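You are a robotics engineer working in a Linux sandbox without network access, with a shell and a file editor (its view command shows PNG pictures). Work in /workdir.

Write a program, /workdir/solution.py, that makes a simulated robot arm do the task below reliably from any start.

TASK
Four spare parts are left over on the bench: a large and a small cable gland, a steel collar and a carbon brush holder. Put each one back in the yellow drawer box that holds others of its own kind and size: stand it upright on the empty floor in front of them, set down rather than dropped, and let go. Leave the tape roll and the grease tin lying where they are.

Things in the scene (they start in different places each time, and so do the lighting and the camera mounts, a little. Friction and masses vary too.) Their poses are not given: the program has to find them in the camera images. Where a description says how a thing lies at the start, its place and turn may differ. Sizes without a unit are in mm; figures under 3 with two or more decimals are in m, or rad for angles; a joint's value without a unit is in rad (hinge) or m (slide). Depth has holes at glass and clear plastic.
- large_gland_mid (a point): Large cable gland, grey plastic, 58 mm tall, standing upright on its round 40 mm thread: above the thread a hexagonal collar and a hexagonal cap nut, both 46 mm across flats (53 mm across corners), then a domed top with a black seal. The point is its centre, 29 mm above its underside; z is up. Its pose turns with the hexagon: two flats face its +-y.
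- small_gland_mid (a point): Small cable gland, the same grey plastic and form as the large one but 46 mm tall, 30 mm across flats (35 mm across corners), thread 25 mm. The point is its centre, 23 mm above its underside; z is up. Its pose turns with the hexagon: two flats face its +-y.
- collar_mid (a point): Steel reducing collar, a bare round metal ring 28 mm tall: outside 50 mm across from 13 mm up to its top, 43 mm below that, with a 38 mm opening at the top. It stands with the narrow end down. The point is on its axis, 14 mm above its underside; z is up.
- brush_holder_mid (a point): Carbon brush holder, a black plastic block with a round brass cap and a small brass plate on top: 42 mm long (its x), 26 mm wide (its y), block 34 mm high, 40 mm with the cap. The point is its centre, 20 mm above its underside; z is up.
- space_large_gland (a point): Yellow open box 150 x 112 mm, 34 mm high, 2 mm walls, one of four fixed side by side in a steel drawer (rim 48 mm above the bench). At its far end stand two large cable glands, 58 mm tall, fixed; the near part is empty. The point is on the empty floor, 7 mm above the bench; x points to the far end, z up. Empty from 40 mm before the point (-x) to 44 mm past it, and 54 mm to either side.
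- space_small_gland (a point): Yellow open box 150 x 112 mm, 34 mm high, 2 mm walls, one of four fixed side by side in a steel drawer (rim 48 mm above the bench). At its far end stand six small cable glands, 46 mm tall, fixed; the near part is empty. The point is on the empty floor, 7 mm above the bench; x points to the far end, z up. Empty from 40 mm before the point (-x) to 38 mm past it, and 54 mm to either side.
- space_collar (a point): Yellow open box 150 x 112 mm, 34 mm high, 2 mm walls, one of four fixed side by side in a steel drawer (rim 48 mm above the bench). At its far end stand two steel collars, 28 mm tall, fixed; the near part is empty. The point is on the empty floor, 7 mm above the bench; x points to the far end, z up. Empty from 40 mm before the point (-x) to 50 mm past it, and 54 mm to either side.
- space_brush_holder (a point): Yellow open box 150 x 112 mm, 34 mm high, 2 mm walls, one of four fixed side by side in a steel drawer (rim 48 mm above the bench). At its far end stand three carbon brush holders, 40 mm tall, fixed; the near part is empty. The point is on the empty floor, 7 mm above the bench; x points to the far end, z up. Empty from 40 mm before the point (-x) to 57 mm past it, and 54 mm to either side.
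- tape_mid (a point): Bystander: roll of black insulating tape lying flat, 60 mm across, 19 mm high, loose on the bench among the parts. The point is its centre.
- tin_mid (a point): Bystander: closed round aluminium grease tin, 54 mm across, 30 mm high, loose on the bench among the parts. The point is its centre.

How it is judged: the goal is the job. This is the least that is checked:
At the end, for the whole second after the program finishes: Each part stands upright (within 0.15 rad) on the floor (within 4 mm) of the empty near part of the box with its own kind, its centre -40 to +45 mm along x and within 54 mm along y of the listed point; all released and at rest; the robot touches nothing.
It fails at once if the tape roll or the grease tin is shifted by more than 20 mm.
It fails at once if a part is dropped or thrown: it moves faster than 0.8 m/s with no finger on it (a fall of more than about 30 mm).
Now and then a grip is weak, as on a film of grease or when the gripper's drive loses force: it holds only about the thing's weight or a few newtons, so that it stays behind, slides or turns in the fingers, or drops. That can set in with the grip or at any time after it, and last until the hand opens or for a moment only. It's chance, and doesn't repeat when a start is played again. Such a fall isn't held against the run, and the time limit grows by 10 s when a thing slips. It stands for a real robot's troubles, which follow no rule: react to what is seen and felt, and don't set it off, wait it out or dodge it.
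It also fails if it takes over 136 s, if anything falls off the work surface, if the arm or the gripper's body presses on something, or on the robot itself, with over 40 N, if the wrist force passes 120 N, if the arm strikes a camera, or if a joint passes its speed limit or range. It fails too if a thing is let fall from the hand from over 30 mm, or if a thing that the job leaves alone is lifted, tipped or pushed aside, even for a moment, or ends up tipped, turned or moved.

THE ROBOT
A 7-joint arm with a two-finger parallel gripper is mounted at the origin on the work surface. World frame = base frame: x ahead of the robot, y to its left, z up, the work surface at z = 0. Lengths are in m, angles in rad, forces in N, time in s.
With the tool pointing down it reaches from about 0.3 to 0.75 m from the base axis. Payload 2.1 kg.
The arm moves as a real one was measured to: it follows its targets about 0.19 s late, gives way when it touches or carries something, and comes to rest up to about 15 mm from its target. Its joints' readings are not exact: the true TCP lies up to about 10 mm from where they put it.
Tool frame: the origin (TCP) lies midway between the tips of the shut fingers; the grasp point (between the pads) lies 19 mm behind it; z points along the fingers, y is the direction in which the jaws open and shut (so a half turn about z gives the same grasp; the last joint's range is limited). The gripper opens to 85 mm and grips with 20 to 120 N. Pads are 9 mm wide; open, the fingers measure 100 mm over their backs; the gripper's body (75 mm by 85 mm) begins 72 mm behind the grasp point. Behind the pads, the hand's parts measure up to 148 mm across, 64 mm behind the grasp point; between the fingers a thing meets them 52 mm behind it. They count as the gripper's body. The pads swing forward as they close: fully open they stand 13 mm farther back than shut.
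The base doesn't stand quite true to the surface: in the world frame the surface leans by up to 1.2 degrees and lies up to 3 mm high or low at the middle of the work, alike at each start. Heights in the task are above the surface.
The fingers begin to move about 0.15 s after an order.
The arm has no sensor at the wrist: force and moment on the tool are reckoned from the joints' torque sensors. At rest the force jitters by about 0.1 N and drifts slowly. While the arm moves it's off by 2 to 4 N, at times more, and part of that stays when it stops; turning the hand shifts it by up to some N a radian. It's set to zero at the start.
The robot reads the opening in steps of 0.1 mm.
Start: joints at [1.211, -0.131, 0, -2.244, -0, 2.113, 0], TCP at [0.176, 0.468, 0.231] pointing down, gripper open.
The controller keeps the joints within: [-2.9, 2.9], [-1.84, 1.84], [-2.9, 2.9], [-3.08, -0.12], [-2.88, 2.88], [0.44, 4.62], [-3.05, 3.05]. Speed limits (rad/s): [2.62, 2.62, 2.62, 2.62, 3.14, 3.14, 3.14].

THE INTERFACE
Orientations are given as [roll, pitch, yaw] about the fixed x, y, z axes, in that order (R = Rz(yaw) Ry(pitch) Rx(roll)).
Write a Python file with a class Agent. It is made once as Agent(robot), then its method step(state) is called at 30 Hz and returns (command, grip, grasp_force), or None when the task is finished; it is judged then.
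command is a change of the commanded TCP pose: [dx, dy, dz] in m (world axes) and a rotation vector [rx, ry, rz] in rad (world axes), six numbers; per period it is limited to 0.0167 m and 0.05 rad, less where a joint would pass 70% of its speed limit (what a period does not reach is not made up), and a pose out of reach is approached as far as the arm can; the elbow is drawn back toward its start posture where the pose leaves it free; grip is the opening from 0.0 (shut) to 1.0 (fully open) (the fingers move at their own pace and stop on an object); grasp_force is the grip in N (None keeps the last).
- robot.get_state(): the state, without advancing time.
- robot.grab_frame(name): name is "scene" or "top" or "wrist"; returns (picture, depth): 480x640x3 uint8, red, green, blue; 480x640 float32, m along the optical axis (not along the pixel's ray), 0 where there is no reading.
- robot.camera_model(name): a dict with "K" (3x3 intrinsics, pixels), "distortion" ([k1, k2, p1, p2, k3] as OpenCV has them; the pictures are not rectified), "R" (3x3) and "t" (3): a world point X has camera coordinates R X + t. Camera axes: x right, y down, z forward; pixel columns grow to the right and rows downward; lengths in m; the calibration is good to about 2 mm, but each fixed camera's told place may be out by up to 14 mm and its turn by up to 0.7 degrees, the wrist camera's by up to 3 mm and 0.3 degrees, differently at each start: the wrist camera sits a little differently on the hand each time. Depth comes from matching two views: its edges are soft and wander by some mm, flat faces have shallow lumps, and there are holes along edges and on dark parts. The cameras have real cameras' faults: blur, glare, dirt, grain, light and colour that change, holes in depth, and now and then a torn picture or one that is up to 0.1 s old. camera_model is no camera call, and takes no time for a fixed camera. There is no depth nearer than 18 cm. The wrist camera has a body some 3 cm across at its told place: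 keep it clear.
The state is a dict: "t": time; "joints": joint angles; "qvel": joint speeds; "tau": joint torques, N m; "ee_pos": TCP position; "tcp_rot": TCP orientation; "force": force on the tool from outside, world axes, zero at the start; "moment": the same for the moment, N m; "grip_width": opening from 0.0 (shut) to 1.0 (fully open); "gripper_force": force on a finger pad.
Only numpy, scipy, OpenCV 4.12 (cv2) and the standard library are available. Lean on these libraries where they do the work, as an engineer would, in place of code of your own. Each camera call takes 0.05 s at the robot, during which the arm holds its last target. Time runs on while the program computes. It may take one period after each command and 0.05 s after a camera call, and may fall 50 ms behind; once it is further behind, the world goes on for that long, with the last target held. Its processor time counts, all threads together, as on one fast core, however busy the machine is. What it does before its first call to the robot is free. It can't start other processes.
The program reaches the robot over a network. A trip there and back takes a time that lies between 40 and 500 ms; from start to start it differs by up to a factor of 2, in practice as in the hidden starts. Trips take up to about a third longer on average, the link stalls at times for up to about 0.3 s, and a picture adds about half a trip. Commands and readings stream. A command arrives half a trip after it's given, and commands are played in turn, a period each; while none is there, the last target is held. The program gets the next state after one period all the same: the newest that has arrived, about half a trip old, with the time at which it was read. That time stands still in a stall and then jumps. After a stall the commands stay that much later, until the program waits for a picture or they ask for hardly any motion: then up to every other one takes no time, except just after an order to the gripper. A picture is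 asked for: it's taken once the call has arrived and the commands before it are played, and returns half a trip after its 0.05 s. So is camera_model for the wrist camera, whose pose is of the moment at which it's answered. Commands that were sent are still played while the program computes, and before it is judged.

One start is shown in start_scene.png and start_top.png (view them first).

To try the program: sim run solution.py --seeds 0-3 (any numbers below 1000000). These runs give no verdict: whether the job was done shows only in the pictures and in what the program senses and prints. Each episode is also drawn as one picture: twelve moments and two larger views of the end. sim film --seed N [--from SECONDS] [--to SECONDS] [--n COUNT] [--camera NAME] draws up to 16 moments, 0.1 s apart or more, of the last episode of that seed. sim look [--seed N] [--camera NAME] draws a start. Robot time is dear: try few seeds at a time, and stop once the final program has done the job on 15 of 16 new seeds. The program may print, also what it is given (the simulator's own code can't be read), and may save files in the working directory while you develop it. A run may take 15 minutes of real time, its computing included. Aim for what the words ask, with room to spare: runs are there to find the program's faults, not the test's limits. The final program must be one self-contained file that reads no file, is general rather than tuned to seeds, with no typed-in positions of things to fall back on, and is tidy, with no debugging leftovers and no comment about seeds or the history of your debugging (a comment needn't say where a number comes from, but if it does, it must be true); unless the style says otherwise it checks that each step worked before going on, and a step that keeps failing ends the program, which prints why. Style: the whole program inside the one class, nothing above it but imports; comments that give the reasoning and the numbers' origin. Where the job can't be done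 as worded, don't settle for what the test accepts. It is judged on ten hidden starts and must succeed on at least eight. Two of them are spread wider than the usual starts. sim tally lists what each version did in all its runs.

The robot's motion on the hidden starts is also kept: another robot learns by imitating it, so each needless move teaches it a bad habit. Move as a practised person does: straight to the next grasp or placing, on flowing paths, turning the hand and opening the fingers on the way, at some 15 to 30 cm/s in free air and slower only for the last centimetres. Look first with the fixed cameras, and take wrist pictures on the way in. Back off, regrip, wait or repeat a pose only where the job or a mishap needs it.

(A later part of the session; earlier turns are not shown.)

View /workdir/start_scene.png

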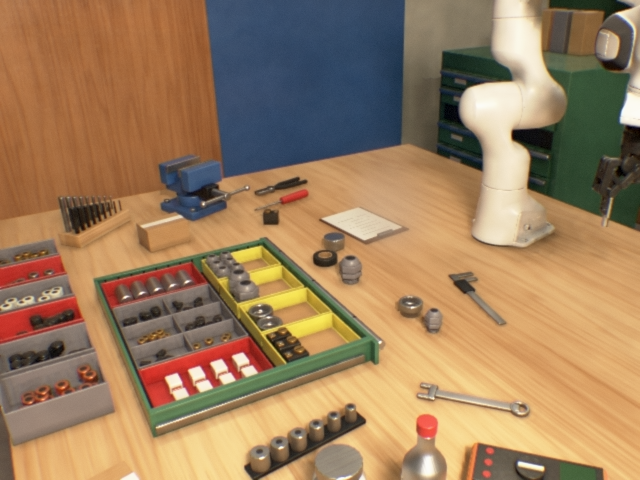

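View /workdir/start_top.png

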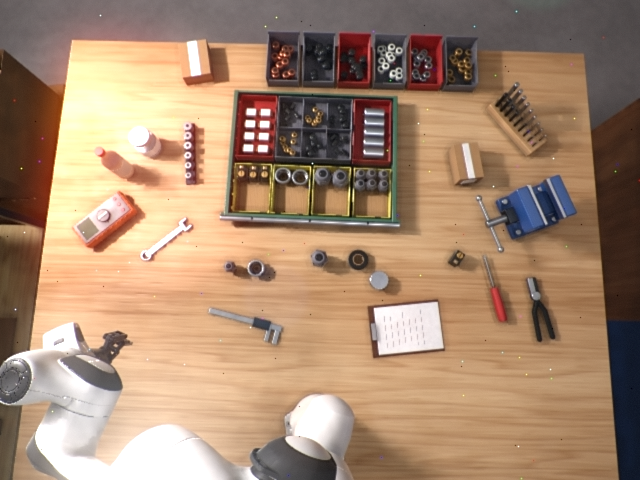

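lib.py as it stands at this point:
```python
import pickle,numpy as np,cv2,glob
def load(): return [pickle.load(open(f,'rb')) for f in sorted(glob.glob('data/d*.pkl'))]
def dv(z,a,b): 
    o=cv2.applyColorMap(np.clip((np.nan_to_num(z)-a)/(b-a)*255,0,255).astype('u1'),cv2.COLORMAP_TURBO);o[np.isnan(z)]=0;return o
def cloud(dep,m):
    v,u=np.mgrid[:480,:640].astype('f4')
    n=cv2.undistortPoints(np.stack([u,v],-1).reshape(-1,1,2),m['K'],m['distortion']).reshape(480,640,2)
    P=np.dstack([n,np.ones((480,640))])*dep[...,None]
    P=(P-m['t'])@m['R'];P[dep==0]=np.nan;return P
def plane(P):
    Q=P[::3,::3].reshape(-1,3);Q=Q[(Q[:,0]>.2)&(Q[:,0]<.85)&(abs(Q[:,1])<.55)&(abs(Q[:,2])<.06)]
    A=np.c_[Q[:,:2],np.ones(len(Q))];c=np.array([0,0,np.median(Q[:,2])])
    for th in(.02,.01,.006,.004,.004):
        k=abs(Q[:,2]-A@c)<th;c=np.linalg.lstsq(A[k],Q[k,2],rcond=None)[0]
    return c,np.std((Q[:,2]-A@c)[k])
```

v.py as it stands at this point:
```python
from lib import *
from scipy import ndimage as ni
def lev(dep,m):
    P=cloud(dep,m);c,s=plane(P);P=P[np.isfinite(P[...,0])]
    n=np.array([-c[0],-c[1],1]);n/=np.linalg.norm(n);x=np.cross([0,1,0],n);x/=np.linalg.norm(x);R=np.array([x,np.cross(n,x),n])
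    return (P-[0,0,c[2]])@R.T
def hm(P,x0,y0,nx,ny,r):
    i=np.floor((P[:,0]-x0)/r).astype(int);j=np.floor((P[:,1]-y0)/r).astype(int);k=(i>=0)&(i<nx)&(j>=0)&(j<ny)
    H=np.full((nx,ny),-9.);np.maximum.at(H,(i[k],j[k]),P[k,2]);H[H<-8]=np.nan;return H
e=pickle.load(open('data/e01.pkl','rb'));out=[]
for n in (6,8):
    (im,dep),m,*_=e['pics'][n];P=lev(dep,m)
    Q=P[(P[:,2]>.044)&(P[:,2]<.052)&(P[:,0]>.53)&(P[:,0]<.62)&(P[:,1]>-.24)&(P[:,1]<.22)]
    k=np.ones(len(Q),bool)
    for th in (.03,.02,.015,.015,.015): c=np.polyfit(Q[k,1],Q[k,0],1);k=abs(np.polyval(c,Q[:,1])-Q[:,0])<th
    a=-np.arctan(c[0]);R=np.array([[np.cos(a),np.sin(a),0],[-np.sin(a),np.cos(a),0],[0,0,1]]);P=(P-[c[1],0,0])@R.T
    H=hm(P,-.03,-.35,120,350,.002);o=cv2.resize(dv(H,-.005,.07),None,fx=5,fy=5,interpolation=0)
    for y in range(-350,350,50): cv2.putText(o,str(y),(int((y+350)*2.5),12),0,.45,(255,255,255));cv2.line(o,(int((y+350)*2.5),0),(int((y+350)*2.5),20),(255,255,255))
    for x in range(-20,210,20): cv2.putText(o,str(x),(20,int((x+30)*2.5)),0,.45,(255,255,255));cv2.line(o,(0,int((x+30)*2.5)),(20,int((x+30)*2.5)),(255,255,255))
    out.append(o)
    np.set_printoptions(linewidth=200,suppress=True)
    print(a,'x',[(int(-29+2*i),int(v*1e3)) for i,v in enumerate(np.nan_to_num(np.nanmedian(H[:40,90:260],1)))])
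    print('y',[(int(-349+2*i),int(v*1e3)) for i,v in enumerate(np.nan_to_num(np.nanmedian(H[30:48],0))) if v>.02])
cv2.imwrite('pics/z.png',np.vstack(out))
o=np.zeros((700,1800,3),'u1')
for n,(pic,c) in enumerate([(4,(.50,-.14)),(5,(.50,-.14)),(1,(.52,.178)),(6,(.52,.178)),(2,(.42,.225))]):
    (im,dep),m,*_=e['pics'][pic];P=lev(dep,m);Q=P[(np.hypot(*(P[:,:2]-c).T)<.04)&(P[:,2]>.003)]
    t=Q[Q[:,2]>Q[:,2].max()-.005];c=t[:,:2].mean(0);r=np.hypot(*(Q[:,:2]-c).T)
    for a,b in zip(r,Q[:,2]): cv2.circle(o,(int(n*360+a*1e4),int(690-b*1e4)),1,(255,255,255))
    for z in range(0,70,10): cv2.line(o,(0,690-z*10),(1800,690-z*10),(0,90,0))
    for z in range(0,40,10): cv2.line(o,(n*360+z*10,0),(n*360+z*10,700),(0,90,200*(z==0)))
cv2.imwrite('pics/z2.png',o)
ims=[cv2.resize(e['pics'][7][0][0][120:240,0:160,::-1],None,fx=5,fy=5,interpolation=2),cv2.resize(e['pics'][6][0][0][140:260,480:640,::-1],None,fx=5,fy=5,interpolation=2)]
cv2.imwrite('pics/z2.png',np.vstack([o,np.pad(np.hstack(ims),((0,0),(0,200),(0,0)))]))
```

```bash
cd /workdir; cat > solution.py <<'E'
from itertools import permutations
from types import SimpleNamespace

import cv2
import numpy as np
from scipy import ndimage
from scipy.optimize import least_squares, linear_sum_assignment
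from scipy.spatial.transform import Rotation


class Agent:
    """Puts four spare parts back into their drawer boxes.

    One top picture gives a height map of the bench, with the drawer, the boxes'
    contents and the loose things. Plans are made in that map's frame (x, y, height
    over the bench). Neither that camera nor the arm is true to better than 10 mm, so
    on the way in to each grasp and placing a wrist picture is laid over the map; it
    ties the map to the arm just there. Shapes are told by depth, since the light
    ranges from black to washed out.

    The job is a generator that yields once per control period.
    A hand pose is [x, y, z, yaw, pitch], with pitch about the jaws' axis.
    """

    PERIOD = 1 / 30

    # Length, width and height from the task; a gland's length is across its corners.
    SIZE = {'large gland': (0.053, 0.046, 0.058), 'small gland': (0.035, 0.030, 0.046),
            'collar': (0.050, 0.050, 0.028), 'brush holder': (0.042, 0.026, 0.040),
            'tape': (0.060, 0.060, 0.019), 'tin': (0.054, 0.054, 0.030)}
    PARTS = ('large gland', 'small gland', 'brush holder', 'collar')  # tallest first

    # The drawer's frame has its origin at the middle of the front bar, x inward.
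    # Measured in wrist depth: the boxes' centre lines, and how far in the task's point lies.
    BOX_Y = (-0.18, -0.06, 0.06, 0.18)
    SPACE_X = 0.062
    BOX_FLOOR = 0.007

    # The map covers all that the arm can reach in front of it, in 2 mm cells.
    CELL = 0.002
    ORIGIN = np.array([0.10, -0.65])
    SHAPE = (450, 650)

    MAX_OPENING = 0.085
    GRIP_FORCE = 60.0   # ample for parts of a few newtons
    TIP_HEIGHT = 0.007  # deep grasp, with room for the arm's few mm of error in height
    LOOK_HEIGHT = 0.115  # keeps the tallest part beyond the wrist camera's blind 18 cm
    CARRY_HEIGHT = 0.078  # a carried underside clears the 65 mm of the fixed glands
    SPEED = 0.20        # mean over a leg; its peak is 1.57 times that
    TURN_RATE = 0.85    # likewise; the peak stays under the limit of 1.5 rad/s
    ATTEMPTS = 6        # per part; righting a fallen part takes up to three of them

    def __init__(self, robot):
        self.models = {kind: self.make_model(kind) for kind in self.SIZE}
        self.grid = self.ORIGIN + self.CELL * np.moveaxis(np.indices(self.SHAPE), 0, -1)
        self.robot = robot
        self.rays = {}
        self.state = robot.get_state()
        self.home = np.r_[self.state['ee_pos'], self.state['tcp_rot'][2], 0.0]

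        # The wrist camera's pose on the hand is taken once, while the arm is at rest.
        self.cameras = {name: robot.camera_model(name) for name in ('top', 'wrist')}
        wrist, hand = self.cameras['wrist'], self.measured_rotation()
        self.eye_rotation = hand.inv().as_matrix() @ wrist['R'].T
        self.eye_position = hand.inv().apply(-wrist['R'].T @ wrist['t'] - self.home[:3])

        self.reference = self.home.copy()  # where the hand should be now
        self.goal = self.home.copy()       # where it will be when all legs are done
        self.legs = []
        self.history = [(self.state['t'], self.reference.copy())]
        self.bias = np.zeros(6)
        self.touching = False
        self.sent = (self.home[:3].copy(), hand)
        self.opening = self.MAX_OPENING
        self.shift = np.zeros(2)           # arm frame minus map frame, at the last look
        self.job = self.run()

    def step(self, state):
        self.state = state
        try:
            next(self.job)
        except StopIteration:
            return None
        except RuntimeError as reason:
            print('Stopped:', reason)
            return None
        return self.command(), min(self.opening / self.MAX_OPENING, 1.0), self.GRIP_FORCE

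    # ------------------------------------------------------------------ the job

    def run(self):
        self.survey()
        for kind in min(permutations(self.PARTS), key=self.route_length):
            yield from self.put_away(kind)
        yield from self.settle()
        print('All four parts stand in their boxes.')

    def route_length(self, order):
        stops = [self.home[:2]]
        for kind in order:
            stops += [self.parts[kind].centre[:2], self.spaces[kind]]
        return np.linalg.norm(np.diff(stops, axis=0), axis=1).sum()

    def put_away(self, kind):
        """Each round acts on the part as it was last seen, and ends by seeing it again."""
        for _ in range(self.ATTEMPTS):
            yield from self.approach(kind)
            part = self.parts[kind]
            if self.is_home(kind, part):
                return
            grasp, spot = self.plan(kind, part)
            where = part.centre[:2]
            done = yield from self.pick(kind, grasp)
            if done:
                done, where = yield from self.place(kind, grasp, spot)
            if not done:
                print(f'The {kind} is not in the hand; looking for it.')
            yield from self.locate(kind, where, disturbed=not done or spot is not None)
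            if self.is_home(kind, self.parts[kind]):
                return
        raise RuntimeError(f'the {kind} is not in its box after {self.ATTEMPTS} attempts')

    def is_home(self, kind, part):
        """Upright on its box's floor, well inside the task's bounds."""
        x, y = self.turn(part.centre[:2] - self.spaces[kind], -self.drawer[2])
        lift = part.centre[2] - self.SIZE[kind][2] / 2 - self.BOX_FLOOR
        return part.tilt < 0.12 and abs(lift) < 0.005 and abs(x) < 0.033 and abs(y) < 0.045

    def approach(self, kind):
        """Fly over the part, turning and opening on the way, and measure it from there."""
        part = self.parts[kind]
        yaw = self.goal[3]
        if part.tilt == 0:
            grasp = self.choose_grasp(kind, part)
            yaw, self.opening = grasp.pose[3], grasp.opening
        height = max(self.LOOK_HEIGHT, part.centre[2] + 0.085)
        self.move([*part.centre[:2], height, yaw, 0.0])
        yield from self.settle()
        yield from self.locate(kind, part.centre[:2], disturbed=part.disturbed)

    def locate(self, kind, where, disturbed):
        """Update the part's pose: from here, else from higher up, else by the top camera."""
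        for attempt in range(4):
            if attempt == 2:
                self.opening = self.MAX_OPENING
                self.move([*where, 0.20, self.drawer[2], 0.0])
            elif attempt == 3:
                self.move(self.home, mapped=False)
                yield from self.settle()
                where = self.spot_from_top(kind, where)
                self.move([*where, 0.16, self.drawer[2], 0.0])
            if attempt:
                yield from self.settle()
            part = self.find(kind, self.look(kind), where, disturbed or attempt > 0)
            if part is not None:
                self.parts[kind] = part
                return
        raise RuntimeError(f'the {kind} cannot be found')

    def pick(self, kind, grasp):
        """Go down, grip and start to lift. False, with the hand clear again, if that fails."""
        above = self.goal.copy()
        self.opening = grasp.opening
        target = self.to_arm(grasp.pose)
        # The hand is lined up before the fingers get down beside the part.
        across = self.add_leg(np.r_[target[:2], above[2], target[3:]], least=0.3)
        self.add_leg(target, delay=max(across - 0.35, 0.0), least=0.85)
        floor = self.state['force'][2]
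        blocked = yield from self.settle(tolerance=0.003,
                                         stop=lambda: self.state['force'][2] - floor > 12)
        if not blocked:
            self.touching = True
            self.opening = 0.0
            yield from self.fingers_stop()
            grasp.held = self.width()
            if abs(grasp.held - grasp.width) < 0.009:
                return True
        self.halt()
        self.opening = grasp.opening
        yield from self.fingers_stop()
        self.touching = False
        self.add_leg(np.r_[self.goal[:2], above[2], self.goal[3:]])
        yield from self.follow()
        self.move(np.r_[self.goal[:4], 0.0], mapped=False)
        yield from self.settle()
        return False

    def place(self, kind, grasp, spot):
        """Carry the part to its box, or to a spot on the bench, and set it down.

        Returns whether it stayed in the hand, and where it should be looked for.
        """
        def lost():
            # The jaws close on nothing; a hexagon that turns onto its flats gives 7 mm.
            return self.width() < grasp.held - 0.012

        pose = spot
        if spot is None:
            pose = np.r_[self.spaces[kind], self.BOX_FLOOR + grasp.above, self.drawer[2], 0.0]
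        floor = self.BOX_FLOOR if spot is None else 0.0
        carry = max(pose[2] - floor + self.CARRY_HEIGHT, grasp.pose[2] + 0.05)
        self.touching = False
        self.move(np.r_[pose[:2], carry, pose[3:]], rise_first=True)
        dropped = yield from self.settle(stop=lost)
        if not dropped:
            if spot is None:
                self.look(kind, ceiling=carry - grasp.above - 0.015)
            dropped = yield from self.set_down(self.to_arm(pose), lost)
        if dropped:
            self.halt()
        else:
            self.opening = self.width() + 0.016
            yield from self.fingers_stop(enough=lambda: self.width() > self.opening - 0.008)
        where = self.state['ee_pos'][:2] - self.shift
        self.touching = False
        height = self.to_arm([*where, self.LOOK_HEIGHT, 0, 0])[2]
        self.add_leg(np.r_[self.goal[:2], height, self.goal[3:]])
        yield from self.follow()
        if dropped or spot is not None:
            self.opening = self.MAX_OPENING
            self.move([*where, self.LOOK_HEIGHT + 0.02, self.goal[3], 0.0])
            yield from self.settle()
        return not dropped, where

    def set_down(self, target, lost):
        """Lower until the floor is felt. True if the part was lost on the way."""
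        def felt():
            return self.state['force'][2] - unloaded > 5.0  # above the 2 to 4 N of motion

        unloaded = self.state['force'][2]
        self.add_leg(np.r_[target[:2], self.goal[2], target[3:]], least=0.3)
        quick = self.add_leg(target + [0, 0, 0.008, 0, 0], least=0.75)
        # The last stretch is slow and aims under the floor, which is known to a few mm.
        self.add_leg(target - [0, 0, 0.014, 0, 0], delay=quick - 0.25, least=0.95)
        stopped = yield from self.settle(stop=lambda: lost() or felt())
        if lost():
            return True
        if not stopped and self.state['ee_pos'][2] < target[2] - 0.010:
            raise RuntimeError('no floor was felt where the part should stand')
        self.touching = True
        self.halt(pressing=True)
        return False

    # ----------------------------------------------------------------- planning

    def plan(self, kind, part):
        """A grasp, and the hand's pose for a set-down on the bench (None: in the box).

        The hand cannot lie flat on the bench, so a lying part is taken with the hand
        leaning 45 degrees one way and stood up with it leaning the other way. Where
        there is no room to lean, the part is first moved into the open as it lies.
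        """
        grasp = self.choose_grasp(kind, part)
        if grasp.room < 0:
            raise RuntimeError(f'there is no room for the fingers around the {kind}')
        if part.tilt == 0:
            return grasp, None
        return grasp, self.choose_spot(kind, part, grasp)

    def choose_grasp(self, kind, part):
        """Of the grasps the shape allows, a roomy one that needs little turning."""
        room_for = self.clearance(kind)
        options = []
        for yaw, width, pitch, swing in self.grasp_options(kind, part):
            hand = self.rotation(yaw, pitch)
            bottom = part.centre[2] - self.depth_below(kind, part.rotation)
            # The pads' line goes through the part's centre, as deep as the floor allows.
            reach = min((part.centre[2] - bottom - self.TIP_HEIGHT) / np.cos(pitch), 0.024)
            for margin in (0.024, 0.016, 0.010):
                for depth in (reach,) if part.tilt == 0 else (min(reach, 0.014), 0.005):
                    pose = np.r_[part.centre + hand.apply([0, 0, depth]), yaw, pitch]
                    opening = min(width + margin, self.MAX_OPENING)
                    room = room_for(pose[:3] + hand.apply(self.hand_points(opening))).min()
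                    turning = abs(yaw - self.goal[3]) + abs(yaw - self.drawer[2])
                    score = min(room, 0.010) + min(room, margin / 2) - 0.002 * turning
                    score -= 0.1 * width
                    if swing and room > 0.006:
                        score += 0.05
                    if self.reachable(pose):
                        options.append(SimpleNamespace(
                            pose=pose, width=width, opening=opening, room=room, swing=swing,
                            above=pose[2] - bottom, depth=depth, score=score))
        if not options:
            raise RuntimeError(f'the {kind} is out of reach')
        return max(options, key=lambda option: option.score)

    def grasp_options(self, kind, part):
        """Yields yaw, width between the jaws, pitch, and the pitch to add while carrying."""
        length, width, _ = self.SIZE[kind]
        up, heading = part.rotation.apply([0, 0, 1]), self.heading(part.rotation)
        if 0.3 < part.tilt < np.pi - 0.3:
            # Fallen: the jaws go square to its axis, so that pitching the hand rights it.
            jaws = np.cross(up, [0, 0, 1]) / np.sin(part.tilt)
            span = np.ptp(part.rotation.apply(self.models[kind].surface) @ jaws)
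            turns = [(np.arctan2(up[1], up[0]) + k * np.pi, span) for k in (0, 1)]
        elif kind == 'brush holder':
            turns = [(heading + k * np.pi / 2, (width, length)[k % 2]) for k in range(4)]
        else:
            count = 24 if kind == 'collar' else 6
            turns = [(heading + k * 2 * np.pi / count, width) for k in range(count)]
        for yaw, span in turns:
            yaw = (yaw + np.pi) % (2 * np.pi) - np.pi
            if abs(yaw) > 1.95:  # keeps the last joint in range all over the bench
                continue
            yield yaw, span, 0.0, 0.0
            if part.tilt:
                toward = np.copysign(1, up[:2] @ [np.cos(yaw), np.sin(yaw)])
                swing = -toward * (part.tilt if part.tilt < 1.8 else part.tilt - np.pi / 2)
                yield yaw, span, -swing / 2, swing

    def choose_spot(self, kind, part, grasp):
        """The nearest open place on the bench where the hand can set the part down."""
        room_for = self.clearance(kind)
        pitch = grasp.pose[4] + grasp.swing
        spots = self.grid[::10, ::10].reshape(-1, 2)
        spots = spots[(np.abs(np.hypot(*spots.T) - 0.47) < 0.11) & (np.abs(spots[:, 1]) < 0.35)]
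        room = room_for(np.c_[spots, np.zeros(len(spots))])
        # A part that still has to be righted wants room for the leaning hand as well.
        need = 0.055 if grasp.swing and part.tilt < 1.8 else 0.085
        cost = np.hypot(*(spots - part.centre[:2]).T) + 20 * np.maximum(need - room, 0)
        for spot in spots[np.argsort(cost)[:80]]:
            # Leaning sideways to the arm is within reach at any distance from the base.
            sideways = np.arctan2(spot[1], spot[0]) + np.array([np.pi / 2, -np.pi / 2])
            sideways = sorted(np.clip(sideways, -1.9, 1.9), key=lambda a: abs(a - grasp.pose[3]))
            for yaw in ([grasp.pose[3]] if need < 0.06 else []) + sideways:
                hand = self.rotation(yaw, pitch)
                turned = hand * self.rotation(*grasp.pose[3:]).inv() * part.rotation
                centre = np.r_[spot, self.depth_below(kind, turned)]
                pose = np.r_[centre + hand.apply([0, 0, grasp.depth]), yaw, pitch]
                points = pose[:3] + hand.apply(self.hand_points(grasp.opening))
                if self.reachable(pose) and room_for(points).min() > 0.012:
                    return pose
        raise RuntimeError(f'there is no open place to stand the {kind} up')

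    def reachable(self, pose):
        """The task's reach of 0.3 to 0.75 m, applied to the wrist, some 0.29 m up the tool."""
        wrist = pose[:3] - self.rotation(*pose[3:]).apply([0, 0, 0.29])
        return 0.30 < np.hypot(*wrist[:2]) < (0.70 if pose[4] else 0.76)

    @staticmethod
    def hand_points(opening):
        """Outline of fingers, linkage, body and camera in the tool frame, after the task."""
        gap, back = opening / 2, 0.013 * (opening / 0.085) ** 2
        sections = [(back + b, 0.005, gap, gap + 0.008) for b in (0, 0.01, 0.02, 0.03)]
        sections += [(back + 0.04, 0.012, gap, gap + 0.016), (0.065, 0.016, gap, gap + 0.028),
                     (0.083, 0.018, 0.025, 0.074), (0.091, 0.038, 0.01, 0.043),
                     (0.13, 0.038, 0.01, 0.043), (0.18, 0.05, 0.01, 0.05)]
        points = [(x, side * y, -behind) for behind, half, inner, outer in sections
                  for x in (-half, half) for side in (-1, 1)
                  for y in (inner, (inner + outer) / 2, outer)]
        return np.array(points + [(-0.09, y, -0.16) for y in (-0.02, 0.0, 0.02)])

    def clearance(self, without):
        """A function that gives points' distances from all that stands on the bench."""
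        scene = self.scene(without)
        levels = np.array([0.009, 0.015, 0.022, 0.030, 0.040, 0.052, 0.070, 0.100])
        tops = np.r_[levels[1:], 0.15]
        gaps = np.array([cv2.distanceTransform(np.uint8(scene < level), cv2.DIST_L2, 5)
                         for level in levels]) * self.CELL - self.CELL / 2

        def room_for(points):
            i, j = np.clip(self.cell(points[:, :2]), 0, np.array(self.SHAPE) - 1).T
            return np.maximum(gaps[:, i, j], points[:, 2] - tops[:, None]).min(axis=0)
        return room_for

    def depth_below(self, kind, rotation):
        """How far the part reaches below its centre."""
        return -rotation.apply(self.models[kind].surface)[:, 2].min()

    # ------------------------------------------------------- the top camera's map

    def survey(self):
        """Map the bench and find the drawer, each part's box and each loose thing."""
        for _ in range(3):
            heights, shade, self.bench = self.top_view()
            drawer_ok = self.find_drawer(heights)
            if drawer_ok and self.read_boxes(heights) and self.find_things(heights, shade):
                break
        else:
            raise RuntimeError('the top camera does not show the drawer and all six things')
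        # The ground is all that stays put. The top camera blurs the boxes' thin walls
        # away, so the drawer's front part is drawn in from its known shape.
        self.ground = heights
        for kind in self.PARTS:
            self.ground[self.disc(self.parts[kind].centre, self.SIZE[kind][0] / 2 + 0.012)] = 0
        x, y = self.in_drawer(self.grid)
        front = (np.abs(x - 0.04) < 0.056) & (np.abs(y) < 0.27)
        self.ground[front] = self.drawer_shape(x[front], y[front])

    def top_view(self):
        """Height map, brightness map and bench plane as the top camera has them."""
        picture, depth = self.robot.grab_frame('top')
        camera = self.cameras['top']
        seen = depth > 0
        points = (self.camera_points('top', depth, seen) - camera['t']) @ camera['R']
        plane = self.level(points)
        low = points[:, 2] < 0.15  # not the arm
        heights = self.rasterise(points[low, :2], points[low, 2])
        shade = self.rasterise(points[low, :2], picture.max(axis=2)[seen][low])
        return np.nan_to_num(heights), np.nan_to_num(shade), plane

    def drawer_shape(self, x, y):
        """Heights of the front bar, side rims, box walls and floors, as wrist depth has them."""
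        y = np.abs(y)
        inside = (x > 0) & (y < 0.252)
        walls = (x < 0.023) | (np.abs((y + 0.06) % 0.12 - 0.06) < 0.007)
        return np.select([(np.abs(x) < 0.011) & (y < 0.265), inside & (y > 0.24),
                          inside & walls, inside], [0.046, 0.048, 0.036, self.BOX_FLOOR], 0.0)

    def find_drawer(self, heights):
        """Match the drawer's front part at every place and turn, then refine the pose."""
        coarse = cv2.GaussianBlur(np.minimum(heights, 0.05), (0, 0), 1.5)[::3, ::3].copy()
        offsets = 3 * self.CELL * (np.moveaxis(np.indices((71, 101)), 0, -1) - [35, 50])
        best = (np.inf, None)
        for yaw in np.arange(-0.5, 0.51, 0.04):
            x, y = np.moveaxis(self.turn(offsets, -yaw), -1, 0)
            mask = np.float32((np.abs(x - 0.03) < 0.065) & (np.abs(y) < 0.28))
            cost = cv2.matchTemplate(coarse, np.float32(self.drawer_shape(x, y)),
                                     cv2.TM_SQDIFF, mask=mask) / mask.sum()
            index = np.array(np.unravel_index(cost.argmin(), cost.shape))
            if cost.min() < best[0]:
                best = (cost.min(), np.r_[self.ORIGIN + 3 * self.CELL * (index + [35, 50]), yaw])
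        x, y = np.meshgrid(np.arange(-0.03, 0.095, self.CELL),
                           np.arange(-0.28, 0.28, self.CELL), indexing='ij')
        expected = ndimage.gaussian_filter(self.drawer_shape(x, y), 2)[::2, ::2].ravel()
        local = np.c_[x[::2, ::2].ravel(), y[::2, ::2].ravel()]
        smooth = cv2.GaussianBlur(heights, (0, 0), 1.5)
        fit = least_squares(
            lambda p: self.sample(smooth, p[:2] + self.turn(local, p[2])) - expected,
            best[1], loss='soft_l1', f_scale=0.005, x_scale=[1, 1, 5], max_nfev=15)
        self.drawer = fit.x
        return np.abs(fit.fun).mean() < 0.008

    def read_boxes(self, heights):
        """The kinds differ in height by 6 mm or more, so the boxes are ranked by theirs."""
        local = np.mgrid[0.105:0.165:self.CELL, -0.046:0.046:self.CELL].reshape(2, -1).T
        tops = [np.percentile(self.sample(heights, self.from_drawer(local + [0, y])), 80)
                for y in self.BOX_Y]
        order = np.argsort(tops)[::-1]
        self.spaces = {kind: self.from_drawer([self.SPACE_X, self.BOX_Y[box]])
                       for kind, box in zip(self.PARTS, order)}
        return np.diff(np.sort(tops)).min() > 0.002

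    def find_things(self, heights, shade):
        """Match each thing's shape, with bare bench around it, and share out the places."""
        x, y = self.in_drawer(self.grid)
        radius = np.hypot(self.grid[..., 0], self.grid[..., 1])
        in_drawer = (x > -0.02) & (np.abs(y) < 0.273)
        allowed = ~in_drawer & (radius > 0.28) & (radius < 0.78)
        loose = np.where(in_drawer, 0, heights).astype(np.float32)
        matches = {kind: self.match_shape(kind, loose) for kind in self.SIZE}
        lowest = np.where(allowed, np.min([cost for cost, _ in matches.values()], axis=0), 9)
        sites = np.argwhere((lowest < 0.45) & (lowest == ndimage.minimum_filter(lowest, 21)))
        if len(sites) < len(self.SIZE):
            return False
        table = np.array([cost[tuple(sites.T)] for cost, _ in matches.values()])
        # Tape and collar are alike in depth from this far, but the tape's ring is black.
        kinds = list(self.SIZE)
        circle = self.turn(np.array([0.022, 0.0]), np.linspace(0, 2 * np.pi, 24))
        for column, site in enumerate(self.grid[tuple(sites.T)]):
            ring, bench = (np.median(self.sample(shade, site + k * circle)) for k in (1, 2))
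            table[kinds.index('tape'), column] += 0.5 * max(ring / max(bench, 1) - 0.3, 0)
        rows, columns = linear_sum_assignment(table)
        self.parts = {}
        for kind, site in zip(kinds, sites[columns]):
            if kind in self.PARTS:
                centre = np.r_[self.grid[tuple(site)], self.SIZE[kind][2] / 2]
                self.parts[kind] = self.upright(centre, matches[kind][1][tuple(site)], False)
        return table[rows, columns].max() < 0.45

    def match_shape(self, kind, heights):
        """At each cell, the relative misfit of the upright thing and its best turn."""
        offsets = self.CELL * (np.moveaxis(np.indices((45, 45)), 0, -1) - 22)
        mask = np.float32(np.linalg.norm(offsets, axis=-1) < self.SIZE[kind][0] / 2 + 0.014)
        energy = cv2.filter2D(heights ** 2, -1, mask)
        turns = np.arange(12 if kind == 'brush holder' else 1) * np.pi / 12
        levels = np.arange(0.0005, 0.06, 0.001)
        costs = []
        for yaw in turns:
            x, y = np.moveaxis(self.turn(offsets, -yaw)[:, :, None], -1, 0)
            top = (self.solid(kind, x, y, levels) * levels).max(axis=2)
            top = cv2.GaussianBlur(np.float32(top), (0, 0), 1.8) * mask  # the depth's blur
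            costs.append((energy - 2 * cv2.filter2D(heights, -1, top)) / (top ** 2).sum() + 1)
        return np.min(costs, axis=0), turns[np.argmin(costs, axis=0)]

    def spot_from_top(self, kind, where):
        """Where the top camera shows something new, for a part that has rolled away."""
        blobs = self.new_blobs(kind, self.top_view()[0], where)
        if not blobs:
            raise RuntimeError(f'the {kind} is nowhere on the bench')
        return self.grid[max(blobs, key=np.count_nonzero)].mean(axis=0)

    def scene(self, without):
        """The ground with the other parts where they were last seen."""
        heights = self.ground.copy()
        for kind, part in self.parts.items():
            if kind != without:
                length, _, height = self.SIZE[kind]
                heights[self.disc(part.centre, length / 2)] = part.centre[2] + height / 2
        return heights

    # ----------------------------------------------------------- the wrist camera

    def look(self, kind, ceiling=0.125):
        """Take a wrist picture, tie the map to the arm by it, and return it in the map's frame."""
        _, depth = self.robot.grab_frame('wrist')
        self.state = self.robot.get_state()
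        hand = self.measured_rotation().as_matrix()
        # Soft edges leave points hanging in the air along the rays, where depth is steep.
        kernel = np.ones((3, 3), np.uint8)
        spread = cv2.dilate(depth, kernel) - cv2.erode(np.where(depth > 0, depth, 9), kernel)
        seen = (depth > 0.183) & (depth < 0.6) & (spread < 0.035 * depth)
        points = self.camera_points('wrist', depth, seen) @ (hand @ self.eye_rotation).T
        points += self.state['ee_pos'] + hand @ self.eye_position
        here = self.state['ee_pos'][:2]
        points = points[np.abs(points[:, :2] - here).max(axis=1) < 0.28]
        plane = self.level(points)
        self.bench[2] = (plane[:2] - self.bench[:2]) @ here + plane[2]
        points = points[points[:, 2] < ceiling]

        heights = self.rasterise(points[:, :2] - self.shift, points[:, 2])
        slack, half = 18, 85  # in cells: 36 mm of error, over a patch of 34 cm
        i, j = np.clip(self.cell(here - self.shift), half + slack,
                       np.array(self.SHAPE) - half - slack - 1)
        patch = np.minimum(heights[i - half:i + half, j - half:j + half], 0.06)
        half += slack
        scene = np.minimum(self.scene(kind)[i - half:i + half, j - half:j + half], 0.06)
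        cost = cv2.matchTemplate(cv2.GaussianBlur(scene, (0, 0), 1), np.nan_to_num(patch),
                                 cv2.TM_SQDIFF, mask=np.float32(np.isfinite(patch)))
        step = np.array(np.unravel_index(cost.argmin(), cost.shape)) - slack
        if np.abs(step).max() < slack:
            self.shift = self.shift - self.CELL * step
            heights = np.roll(heights, step, axis=(0, 1))
        points[:, :2] -= self.shift
        return SimpleNamespace(points=points, heights=heights)

    def new_blobs(self, kind, heights, where):
        """Masks of what stands above the known scene, nearest first."""
        known = cv2.dilate(self.scene(kind), cv2.getStructuringElement(cv2.MORPH_ELLIPSE, (7, 7)))
        new = np.uint8(heights > known + 0.009)
        new = cv2.morphologyEx(new, cv2.MORPH_CLOSE, np.ones((3, 3), np.uint8))
        new = cv2.morphologyEx(new, cv2.MORPH_OPEN, np.ones((2, 2), np.uint8))
        _, labels, stats, centres = cv2.connectedComponentsWithStats(new)
        area = stats[:, cv2.CC_STAT_AREA] * self.CELL ** 2
        distance = np.hypot(*(self.ORIGIN + self.CELL * centres[:, ::-1] - where).T)
        return [labels == k for k in np.argsort(distance) if 0.0003 < area[k] < 0.005]

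    def find(self, kind, view, where, disturbed):
        """The part's pose in a wrist view. One that may have fallen is tried in every pose."""
        for blob in self.new_blobs(kind, view.heights, where)[:3]:
            middle = self.grid[blob].mean(axis=0)
            points = view.points[np.abs(view.points[:, :2] - middle).max(axis=1) < 0.05]
            i, j = np.clip(self.cell(points[:, :2]), 0, np.array(self.SHAPE) - 1).T
            points = points[blob[i, j] & (points[:, 2] > self.ground[i, j] + 0.009)]
            if len(points) < 100:
                continue
            part = self.measure_upright(kind, points, disturbed)
            floor = part.centre[2] - self.SIZE[kind][2] / 2
            points = points[::len(points) // 250 + 1]
            if not disturbed and floor < 0.012 and self.misfit(kind, part, points, view) < 1.0:
                return part
            fitted = self.fit_any_pose(kind, points, view)
            if fitted is not None:
                return part if fitted.tilt < 0.2 else fitted
        return None

    def measure_upright(self, kind, points, disturbed):
        """Pose of a standing part from the outline of its upper third."""
        height = self.SIZE[kind][2]
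        top = np.percentile(points[:, 2], 92)
        upper = np.float32(1000 * points[points[:, 2] > top - height / 3, :2])
        hull = cv2.convexHull(upper)
        moments = cv2.moments(hull)
        centre = np.array([moments['m10'], moments['m01']]) / max(moments['m00'], 1e-6)
        if kind == 'brush holder':
            centre, (a, b), degrees = cv2.minAreaRect(hull)
            yaw = np.radians(degrees + 90 * (b > a))
        else:
            # A hexagon's corners show as the sixth harmonic of its reach in each direction.
            angles = np.linspace(0, 2 * np.pi, 72, endpoint=False)
            reach = ((hull[:, 0] - centre) @ [np.cos(angles), np.sin(angles)]).max(axis=0)
            yaw = np.angle(reach @ np.exp(6j * angles)) / 6
        return self.upright(np.r_[np.array(centre) / 1000, top - height / 2], yaw, disturbed)

    def fit_any_pose(self, kind, points, view):
        """Fit the solid to the points from each way it can lie; None if none fits."""
        model = self.models[kind]
        flat = points[:, :2] - points[:, :2].mean(axis=0)
        axis = np.linalg.svd(flat, full_matrices=False)[2][0]
        along = np.arctan2(axis[1], axis[0])
        spins = {'collar': (0,), 'brush holder': np.arange(4) * np.pi / 2}.get(kind, (np.pi / 6,))
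        starts = [(along + k * np.pi / 2, np.pi / 2, spin) for k in range(4) for spin in spins]
        starts += [(along + k * np.pi / 2, tilt, 0) for k in range(3) for tilt in (0, np.pi)]
        fits = []
        for angles in starts:
            start = Rotation.from_euler('ZYZ', angles)
            top = start.apply(model.surface)[:, 2].max()
            centre = np.r_[points[:, :2].mean(axis=0), np.percentile(points[:, 2], 92) - top]
            fit = least_squares(
                lambda p: self.distances(kind, p[:3], Rotation.from_rotvec(p[3:]) * start, points),
                np.r_[centre, 0, 0, 0], loss='soft_l1', f_scale=0.001,
                x_scale=[0.02] * 3 + [1] * 3, max_nfev=12, ftol=1e-3)
            rotation = Rotation.from_rotvec(fit.x[3:]) * start
            part = SimpleNamespace(centre=fit.x[:3], rotation=rotation, disturbed=True,
                                   tilt=np.arccos(np.clip(rotation.as_matrix()[2, 2], -1, 1)))
            fits.append((self.misfit(kind, part, points, view), part))
        misfit, part = min(fits, key=lambda fit: fit[0])
        return part if misfit < 1.3 else None

    def misfit(self, kind, part, points, view):
        """Below 1 if the points lie on the solid, and it fills no space that is seen empty."""
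        off = np.minimum(np.abs(self.distances(kind, part.centre, part.rotation, points)), 0.005)
        surface = part.centre + part.rotation.apply(self.models[kind].surface)
        i, j = np.clip(self.cell(surface[:, :2]), 0, np.array(self.SHAPE) - 1).T
        astray = (surface[:, 2] > view.heights[i, j] + 0.004) | (surface[:, 2] < -0.003)
        return off.mean() / 0.002 + 3 * astray.mean()

    # ------------------------------------------------------------------- shapes

    def solid(self, kind, x, y, z):
        """Whether points lie in the upright thing; z counts from its underside.

        Sizes are the task's; the finer proportions were read off wrist pictures.
        """
        length, width, height = self.SIZE[kind]
        r = np.hypot(x, y)
        if kind == 'collar':
            body = np.where(z < 0.013, (r < 0.0215) & (r > 0.015), (r < 0.025) & (r > 0.019))
        elif kind == 'brush holder':
            block = (np.abs(x) < length / 2) & (np.abs(y) < width / 2) & (z < 0.034)
            plate = (np.abs(x + 0.012) < 0.006) & (np.abs(y) < 0.006) & (z < 0.037)
            body = block | plate | (np.hypot(x - 0.008, y) < 0.010)
        elif kind in ('tape', 'tin'):
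            body = (r < length / 2) & (r > (0.014 if kind == 'tape' else -1))
        else:
            hexagon = np.maximum(np.abs(y), np.abs(y) / 2 + np.abs(x) * 0.866) < width / 2
            dome = (r / (width / 2)) ** 2 + (0.8 * (z / height - 0.78) / 0.22) ** 2 < 1
            body = np.where(z < 0.22 * height, r < 0.425 * width,
                            np.where(z < 0.78 * height, hexagon, dome))
        return body & (z > 0) & (z < height)

    def make_model(self, kind):
        """Signed distances on a 1 mm grid about the thing's centre, and points on its surface."""
        x, y, z = (np.indices((90, 90, 90)) - 44.5) / 1000
        inside = self.solid(kind, x, y, z + self.SIZE[kind][2] / 2)
        field = np.where(inside, 0.5 - ndimage.distance_transform_edt(inside),
                         ndimage.distance_transform_edt(~inside) - 0.5) / 1000
        shell = inside & (field > -0.0006)
        return SimpleNamespace(field=field, surface=np.c_[x[shell], y[shell], z[shell]][::7])

    def distances(self, kind, centre, rotation, points):
        local = (points - centre) @ rotation.as_matrix()
        return ndimage.map_coordinates(self.models[kind].field, local.T * 1000 + 44.5,
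                                       order=1, mode='nearest')

    @staticmethod
    def upright(centre, yaw, disturbed):
        return SimpleNamespace(centre=centre, rotation=Rotation.from_euler('z', yaw),
                               tilt=0, disturbed=disturbed)

    # ------------------------------------------------------------------- motion

    def add_leg(self, pose, delay=0.0, least=0.4):
        """Add a straight, eased leg. Legs that overlap in time add up to a rounded path."""
        change = pose - self.goal
        duration = max(np.linalg.norm(change[:3]) / self.SPEED,
                       np.linalg.norm(change[3:]) / self.TURN_RATE, least)
        self.legs.append(SimpleNamespace(change=change, time=-delay, duration=duration))
        self.goal = np.array(pose, float)
        return duration

    def move(self, pose, mapped=True, rise_first=False):
        pose = self.to_arm(pose) if mapped else pose
        delay = 0.0
        if rise_first:
            # At 55 % of the rise the sideways leg starts, so gently that the part is
            # over the drawer's rim before it has gone 1 cm.
            delay = 0.55 * self.add_leg(np.r_[self.goal[:2], pose[2], self.goal[3:]], least=0.6)
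        self.add_leg(pose, delay)

    def halt(self, pressing=False):
        """Drop the plan. On contact, also take back what the lagging arm has not yet gone."""
        self.legs = []
        self.goal = self.reference.copy()
        if pressing:
            self.goal[2] = max(self.goal[2], self.state['ee_pos'][2] - 0.001)

    def follow(self, stop=lambda: False):
        """Send out the legs. True if `stop` cut them short."""
        while self.legs:
            if stop():
                return True
            yield
        return False

    def settle(self, tolerance=0.012, stop=lambda: False):
        """Follow the legs until the arm itself has arrived. True if `stop` came first."""
        if (yield from self.follow(stop)):
            return True
        last = self.state
        for waited in range(60):
            yield
            if stop():
                return True
            dt = self.state['t'] - last['t']
            if dt > 0.02:
                speed = np.linalg.norm(self.state['ee_pos'] - last['ee_pos']) / dt
                error = np.linalg.norm(self.state['ee_pos'] - self.goal[:3])
                angle = (self.measured_rotation() * self.rotation(*self.goal[3:]).inv()).magnitude()
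                # Friction can hold the arm a few mm off; that is not worth a long wait.
                if speed < 0.035 and angle < 0.05 and error < tolerance + 0.0002 * waited:
                    return False
                last = self.state
        raise RuntimeError('the arm does not get to its target')

    def fingers_stop(self, enough=lambda: False):
        """Wait until the fingers, which start some 0.25 s after the order, have stopped."""
        start = since = self.state['t']
        width = first = self.width()
        while not enough():
            yield
            now = self.state['t']
            if abs(self.width() - width) > 0.0006:
                width, since = self.width(), now
            if now - since > 0.06 and (width != first or now - start > 0.8):
                return

    def command(self):
        """The change of commanded pose for this period."""
        for leg in self.legs:
            leg.time += self.PERIOD
        self.legs = [leg for leg in self.legs if leg.time < leg.duration]
        self.reference = self.goal - sum(
            leg.change * (1 + np.cos(np.pi * max(leg.time, 0) / leg.duration)) / 2
            for leg in self.legs)
        self.correct()
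        position = self.reference[:3] + self.bias[:3]
        rotation = Rotation.from_rotvec(self.bias[3:]) * self.rotation(*self.reference[3:])
        move, turn = position - self.sent[0], (rotation * self.sent[1].inv()).as_rotvec()
        move *= 0.016 / max(np.linalg.norm(move), 0.016)
        turn *= 0.049 / max(np.linalg.norm(turn), 0.049)
        self.sent = (self.sent[0] + move, Rotation.from_rotvec(turn) * self.sent[1])
        return np.r_[move, turn]

    def correct(self):
        """Integrate away the offset that joint friction leaves.

        The readings trail the reference by about 0.27 s (arm and link together), but
        not reliably, so an axis is corrected only while its reference is nearly still.
        """
        now = self.state['t']
        dt = min(now - self.history[-1][0], 0.07)
        self.history = self.history[-24:] + [(now, self.reference.copy())]
        if self.touching:
            return
        times, poses = map(np.array, zip(*self.history))
        due = np.array([np.interp(now - 0.27, times, column) for column in poses.T])
        span = np.ptp(poses[times >= min(now - 0.5, times[-2])], axis=0)
        still = np.exp(-(np.r_[span[:3] / 0.010, [span[4] / 0.06] * 2, span[3] / 0.06]) ** 2)
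        error = np.r_[due[:3] - self.state['ee_pos'],
                      (self.rotation(*due[3:]) * self.measured_rotation().inv()).as_rotvec()]
        limit = np.repeat([0.02, 0.06], 3)
        gain = 2.2  # per second: as high as that lag allows without much overshoot
        self.bias = np.clip(self.bias + gain * dt * still * np.clip(error, -limit / 2, limit / 2),
                            -limit, limit)

    def width(self):
        return self.state['grip_width'] * self.MAX_OPENING

    # ----------------------------------------------------------------- geometry

    def measured_rotation(self):
        return Rotation.from_euler('xyz', self.state['tcp_rot'])

    @staticmethod
    def rotation(yaw, pitch):
        return Rotation.from_euler('xyz', [np.pi, pitch, yaw])

    @staticmethod
    def heading(rotation):
        x, y, _ = rotation.apply([1, 0, 0])
        return np.arctan2(y, x)

    @staticmethod
    def turn(xy, angle):
        x, y = np.moveaxis(np.asarray(xy), -1, 0)
        c, s = np.cos(angle), np.sin(angle)
        return np.stack([c * x - s * y, s * x + c * y], axis=-1)

    def to_arm(self, pose):
        xy = np.asarray(pose[:2]) + self.shift
        return np.r_[xy, pose[2] + self.bench @ [*xy, 1], pose[3:]]

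    def in_drawer(self, xy):
        return np.moveaxis(self.turn(xy - self.drawer[:2], -self.drawer[2]), -1, 0)

    def from_drawer(self, xy):
        return self.drawer[:2] + self.turn(xy, self.drawer[2])

    def cell(self, xy):
        return np.rint((xy - self.ORIGIN) / self.CELL).astype(int)

    def disc(self, centre, radius):
        i, j = self.cell(centre[:2])
        mask = np.zeros(self.SHAPE, np.uint8)
        return cv2.circle(mask, (int(j), int(i)), round(radius / self.CELL), 1, -1) > 0

    def sample(self, image, xy):
        return ndimage.map_coordinates(image, ((xy - self.ORIGIN) / self.CELL).T,
                                       order=1, output=float)

    def camera_points(self, name, depth, seen):
        if name not in self.rays:
            camera = self.cameras[name]
            pixels = np.float32(np.indices(depth.shape)[::-1].reshape(2, -1).T)
            rays = cv2.undistortPoints(pixels[:, None], camera['K'], camera['distortion'])
            self.rays[name] = np.dstack([rays.reshape(*depth.shape, 2), np.ones_like(depth)])
        return self.rays[name][seen] * depth[seen, None]

    @staticmethod
    def level(points):
        """Fit the bench's plane z = a x + b y + c, and turn the points' z into heights over it."""
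        some = points[::23]
        some = some[(np.abs(some[:, 2]) < 0.06) & (np.hypot(some[:, 0] - 0.5, some[:, 1]) < 0.6)]
        if len(some) < 200:
            raise RuntimeError('the camera does not show the bench')
        rows = np.c_[some[:, :2], np.ones(len(some))]
        plane = np.array([0, 0, np.percentile(some[:, 2], 35)])
        for band in (0.015, 0.008, 0.005, 0.003, 0.003, 0.002):
            near = np.abs(some[:, 2] - rows @ plane) < band
            plane = np.linalg.lstsq(rows[near], some[near, 2], rcond=None)[0]
        points[:, 2] -= points[:, :2] @ plane[:2] + plane[2]
        return plane

    def rasterise(self, xy, values):
        """The highest value in each cell; gaps of a cell are filled, the rest is NaN."""
        i, j = self.cell(xy).T
        inside = (i >= 0) & (i < self.SHAPE[0]) & (j >= 0) & (j < self.SHAPE[1])
        image = np.full(self.SHAPE[0] * self.SHAPE[1], -1, np.float32)
        np.maximum.at(image, (i * self.SHAPE[1] + j)[inside], np.float32(values[inside]))
        image = image.reshape(self.SHAPE)
        known = np.float32(image > -1)
        count = cv2.boxFilter(known, -1, (3, 3), normalize=False)
        total = cv2.boxFilter(image * known, -1, (3, 3), normalize=False)
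        filled = np.where(count > 0.5, total / np.maximum(count, 1), np.float32(np.nan))
        return np.where(known > 0, image, filled)
E
cat > off.py <<'E'
from lib import *
import time,sys,solution as S
from scipy.optimize import linear_sum_assignment as lsa
np.set_printoptions(precision=2,suppress=True,linewidth=200)
class R:
    def __init__(s,d): s.d=d
    def get_state(s): return s.d['st']
    def camera_model(s,n): return s.d[n+'_m']
    def grab_frame(s,n): return s.d[n]
def spy(t):
    r,c=lsa(t);alt=[]
    for i in range(6):
        u=t.copy();u[i,c[i]]=9;rr,cc=lsa(u);alt.append(u[rr,cc].sum()-t[r,c].sum())
    print(' n',t.shape[1],'cost',t[r,c],'margin',np.array(alt));return r,c
S.linear_sum_assignment=spy
if __name__=='__main__':
  ims=[]
  for d in load():
    a=S.Agent(R(d));t=time.process_time();a.survey();t=time.process_time()-t
    h=a.top_view()[0]
    local = np.mgrid[0.105:0.165:.002, -0.046:0.046:.002].reshape(2, -1).T
    print('%.2fs'%t,a.drawer*[1e3,1e3,57.3],np.sort([np.percentile(a.sample(h,a.from_drawer(local+[0,y])),80) for y in a.BOX_Y])*1e3,[round(a.choose_grasp(k,a.parts[k]).room*1e3) for k in a.PARTS])
    im=d['top'][0][...,::-1].copy();m=d['top_m']
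    for k in a.PARTS:
        for p in (a.parts[k].centre,np.r_[a.spaces[k],.007]):
            p=p+[0,0,a.bench@[*p[:2],1]];u=cv2.projectPoints(p[None],cv2.Rodrigues(m['R'])[0],m['t'],m['K'],m['distortion'])[0].ravel().astype(int)
            cv2.putText(im,k[0].upper(),(u[0]+6,u[1]+16),0,.45,(255,0,0),1);cv2.circle(im,tuple(u),2,(0,0,255),-1)
    ims.append(cv2.resize(im[140:320,160:500],None,fx=1.4,fy=1.4))
  cv2.imwrite('pics/z.png',np.vstack([np.hstack(ims[i:i+4]) for i in range(0,16,4)]))
E
python3 off.py
```

View /workdir/pics/z.png

```text
 n 9 cost [0.04 0.05 0.18 0.1  0.07 0.05] margin [0.5  0.19 0.45 0.19 0.45 0.34]
0.87s [581.63  -5.15  -5.12] [24.86 39.3  47.8  60.7 ] [12, 39, 19, 45]
 n 10 cost [0.09 0.06 0.25 0.05 0.14 0.04] margin [0.42 0.22 0.16 0.22 0.16 0.27]
0.83s [476.9   72.62   0.92] [25.35 40.02 48.87 61.55] [21, 29, 32, 42]
 n 8 cost [0.06 0.07 0.22 0.09 0.13 0.06] margin [0.43 0.34 0.42 0.19 0.51 0.33]
0.84s [562.17 -48.46  -3.74] [22.33 40.83 47.27 62.31] [49, 35, 38, 14]
 n 10 cost [0.09 0.04 0.17 0.07 0.12 0.06] margin [0.44 0.21 0.34 0.18 0.29 0.36]
0.84s [563.93  60.87  -4.42] [22.4  38.61 47.11 62.24] [13, 35, 37, 20]
 n 9 cost [0.09 0.05 0.17 0.14 0.13 0.04] margin [0.33 0.32 0.57 0.17 0.57 0.34]
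0.81s [484.51  91.39   4.04] [22.06 39.64 48.96 61.34] [38, 10, 21, 8]
 n 10 cost [0.06 0.08 0.18 0.06 0.1  0.04] margin [0.45 0.21 0.4  0.21 0.48 0.37]
0.83s [533.59  15.27  -2.53] [24.41 38.41 49.87 62.12] [18, 15, 15, 57]
 n 10 cost [0.04 0.04 0.21 0.1  0.14 0.03] margin [0.42 0.32 0.23 0.16 0.23 0.3 ]
0.83s [496.84 -27.43  -0.76] [21.96 38.37 48.22 61.78] [38, 21, 27, 37]
 n 10 cost [0.04 0.14 0.14 0.07 0.1  0.08] margin [0.45 0.23 0.43 0.23 0.43 0.31]
0.82s [551.72  65.69   2.44] [24.61 40.3  49.26 62.  ] [15, 41, 16, 54]
 n 12 cost [0.04 0.05 0.15 0.08 0.12 0.03] margin [0.45 0.29 0.35 0.19 0.31 0.37]
0.85s [578.72 106.57  -2.19] [24.31 40.45 48.95 60.57] [37, 15, 13, 29]
 n 9 cost [0.05 0.05 0.23 0.1  0.13 0.04] margin [0.44 0.28 0.5  0.15 0.5  0.39]
0.87s [593.58 -29.08   2.13] [23.78 39.35 47.29 61.14] [25, 33, 12, 50]
 n 8 cost [0.04 0.1  0.19 0.12 0.13 0.04] margin [0.42 0.2  0.4  0.17 0.4  0.34]
0.86s [520.87 -34.5   -3.43] [23.02 38.51 47.4  62.62] [16, 33, 15, 33]
 n 9 cost [0.08 0.2  0.17 0.06 0.23 0.02] margin [0.39 0.06 0.59 0.06 0.61 0.39]
0.86s [492.55  69.6   -4.01] [24.48 39.58 48.87 62.16] [39, 24, 26, 15]
 n 9 cost [0.06 0.08 0.17 0.07 0.11 0.08] margin [0.44 0.2  0.55 0.19 0.55 0.35]
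0.82s [572.27 -16.11  -2.9 ] [23.24 40.12 47.74 59.7 ] [25, 37, 19, 12]
 n 9 cost [0.07 0.05 0.16 0.13 0.21 0.04] margin [0.35 0.34 0.58 0.14 0.58 0.34]
0.85s [556.7   29.49  -2.59] [22.34 38.41 48.76 61.37] [35, 23, 41, 13]
 n 9 cost [0.04 0.11 0.23 0.06 0.14 0.06] margin [0.45 0.19 0.28 0.19 0.28 0.33]
0.86s [561.6    1.2    3.68] [24.46 39.01 49.21 63.19] [51, 22, 67, 20]
 n 10 cost [0.06 0.06 0.21 0.07 0.15 0.05] margin [0.49 0.29 0.27 0.2  0.49 0.38]
0.87s [556.82 125.91  -3.93] [24.25 39.49 48.06 62.01] [37, 21, 29, 28]
```

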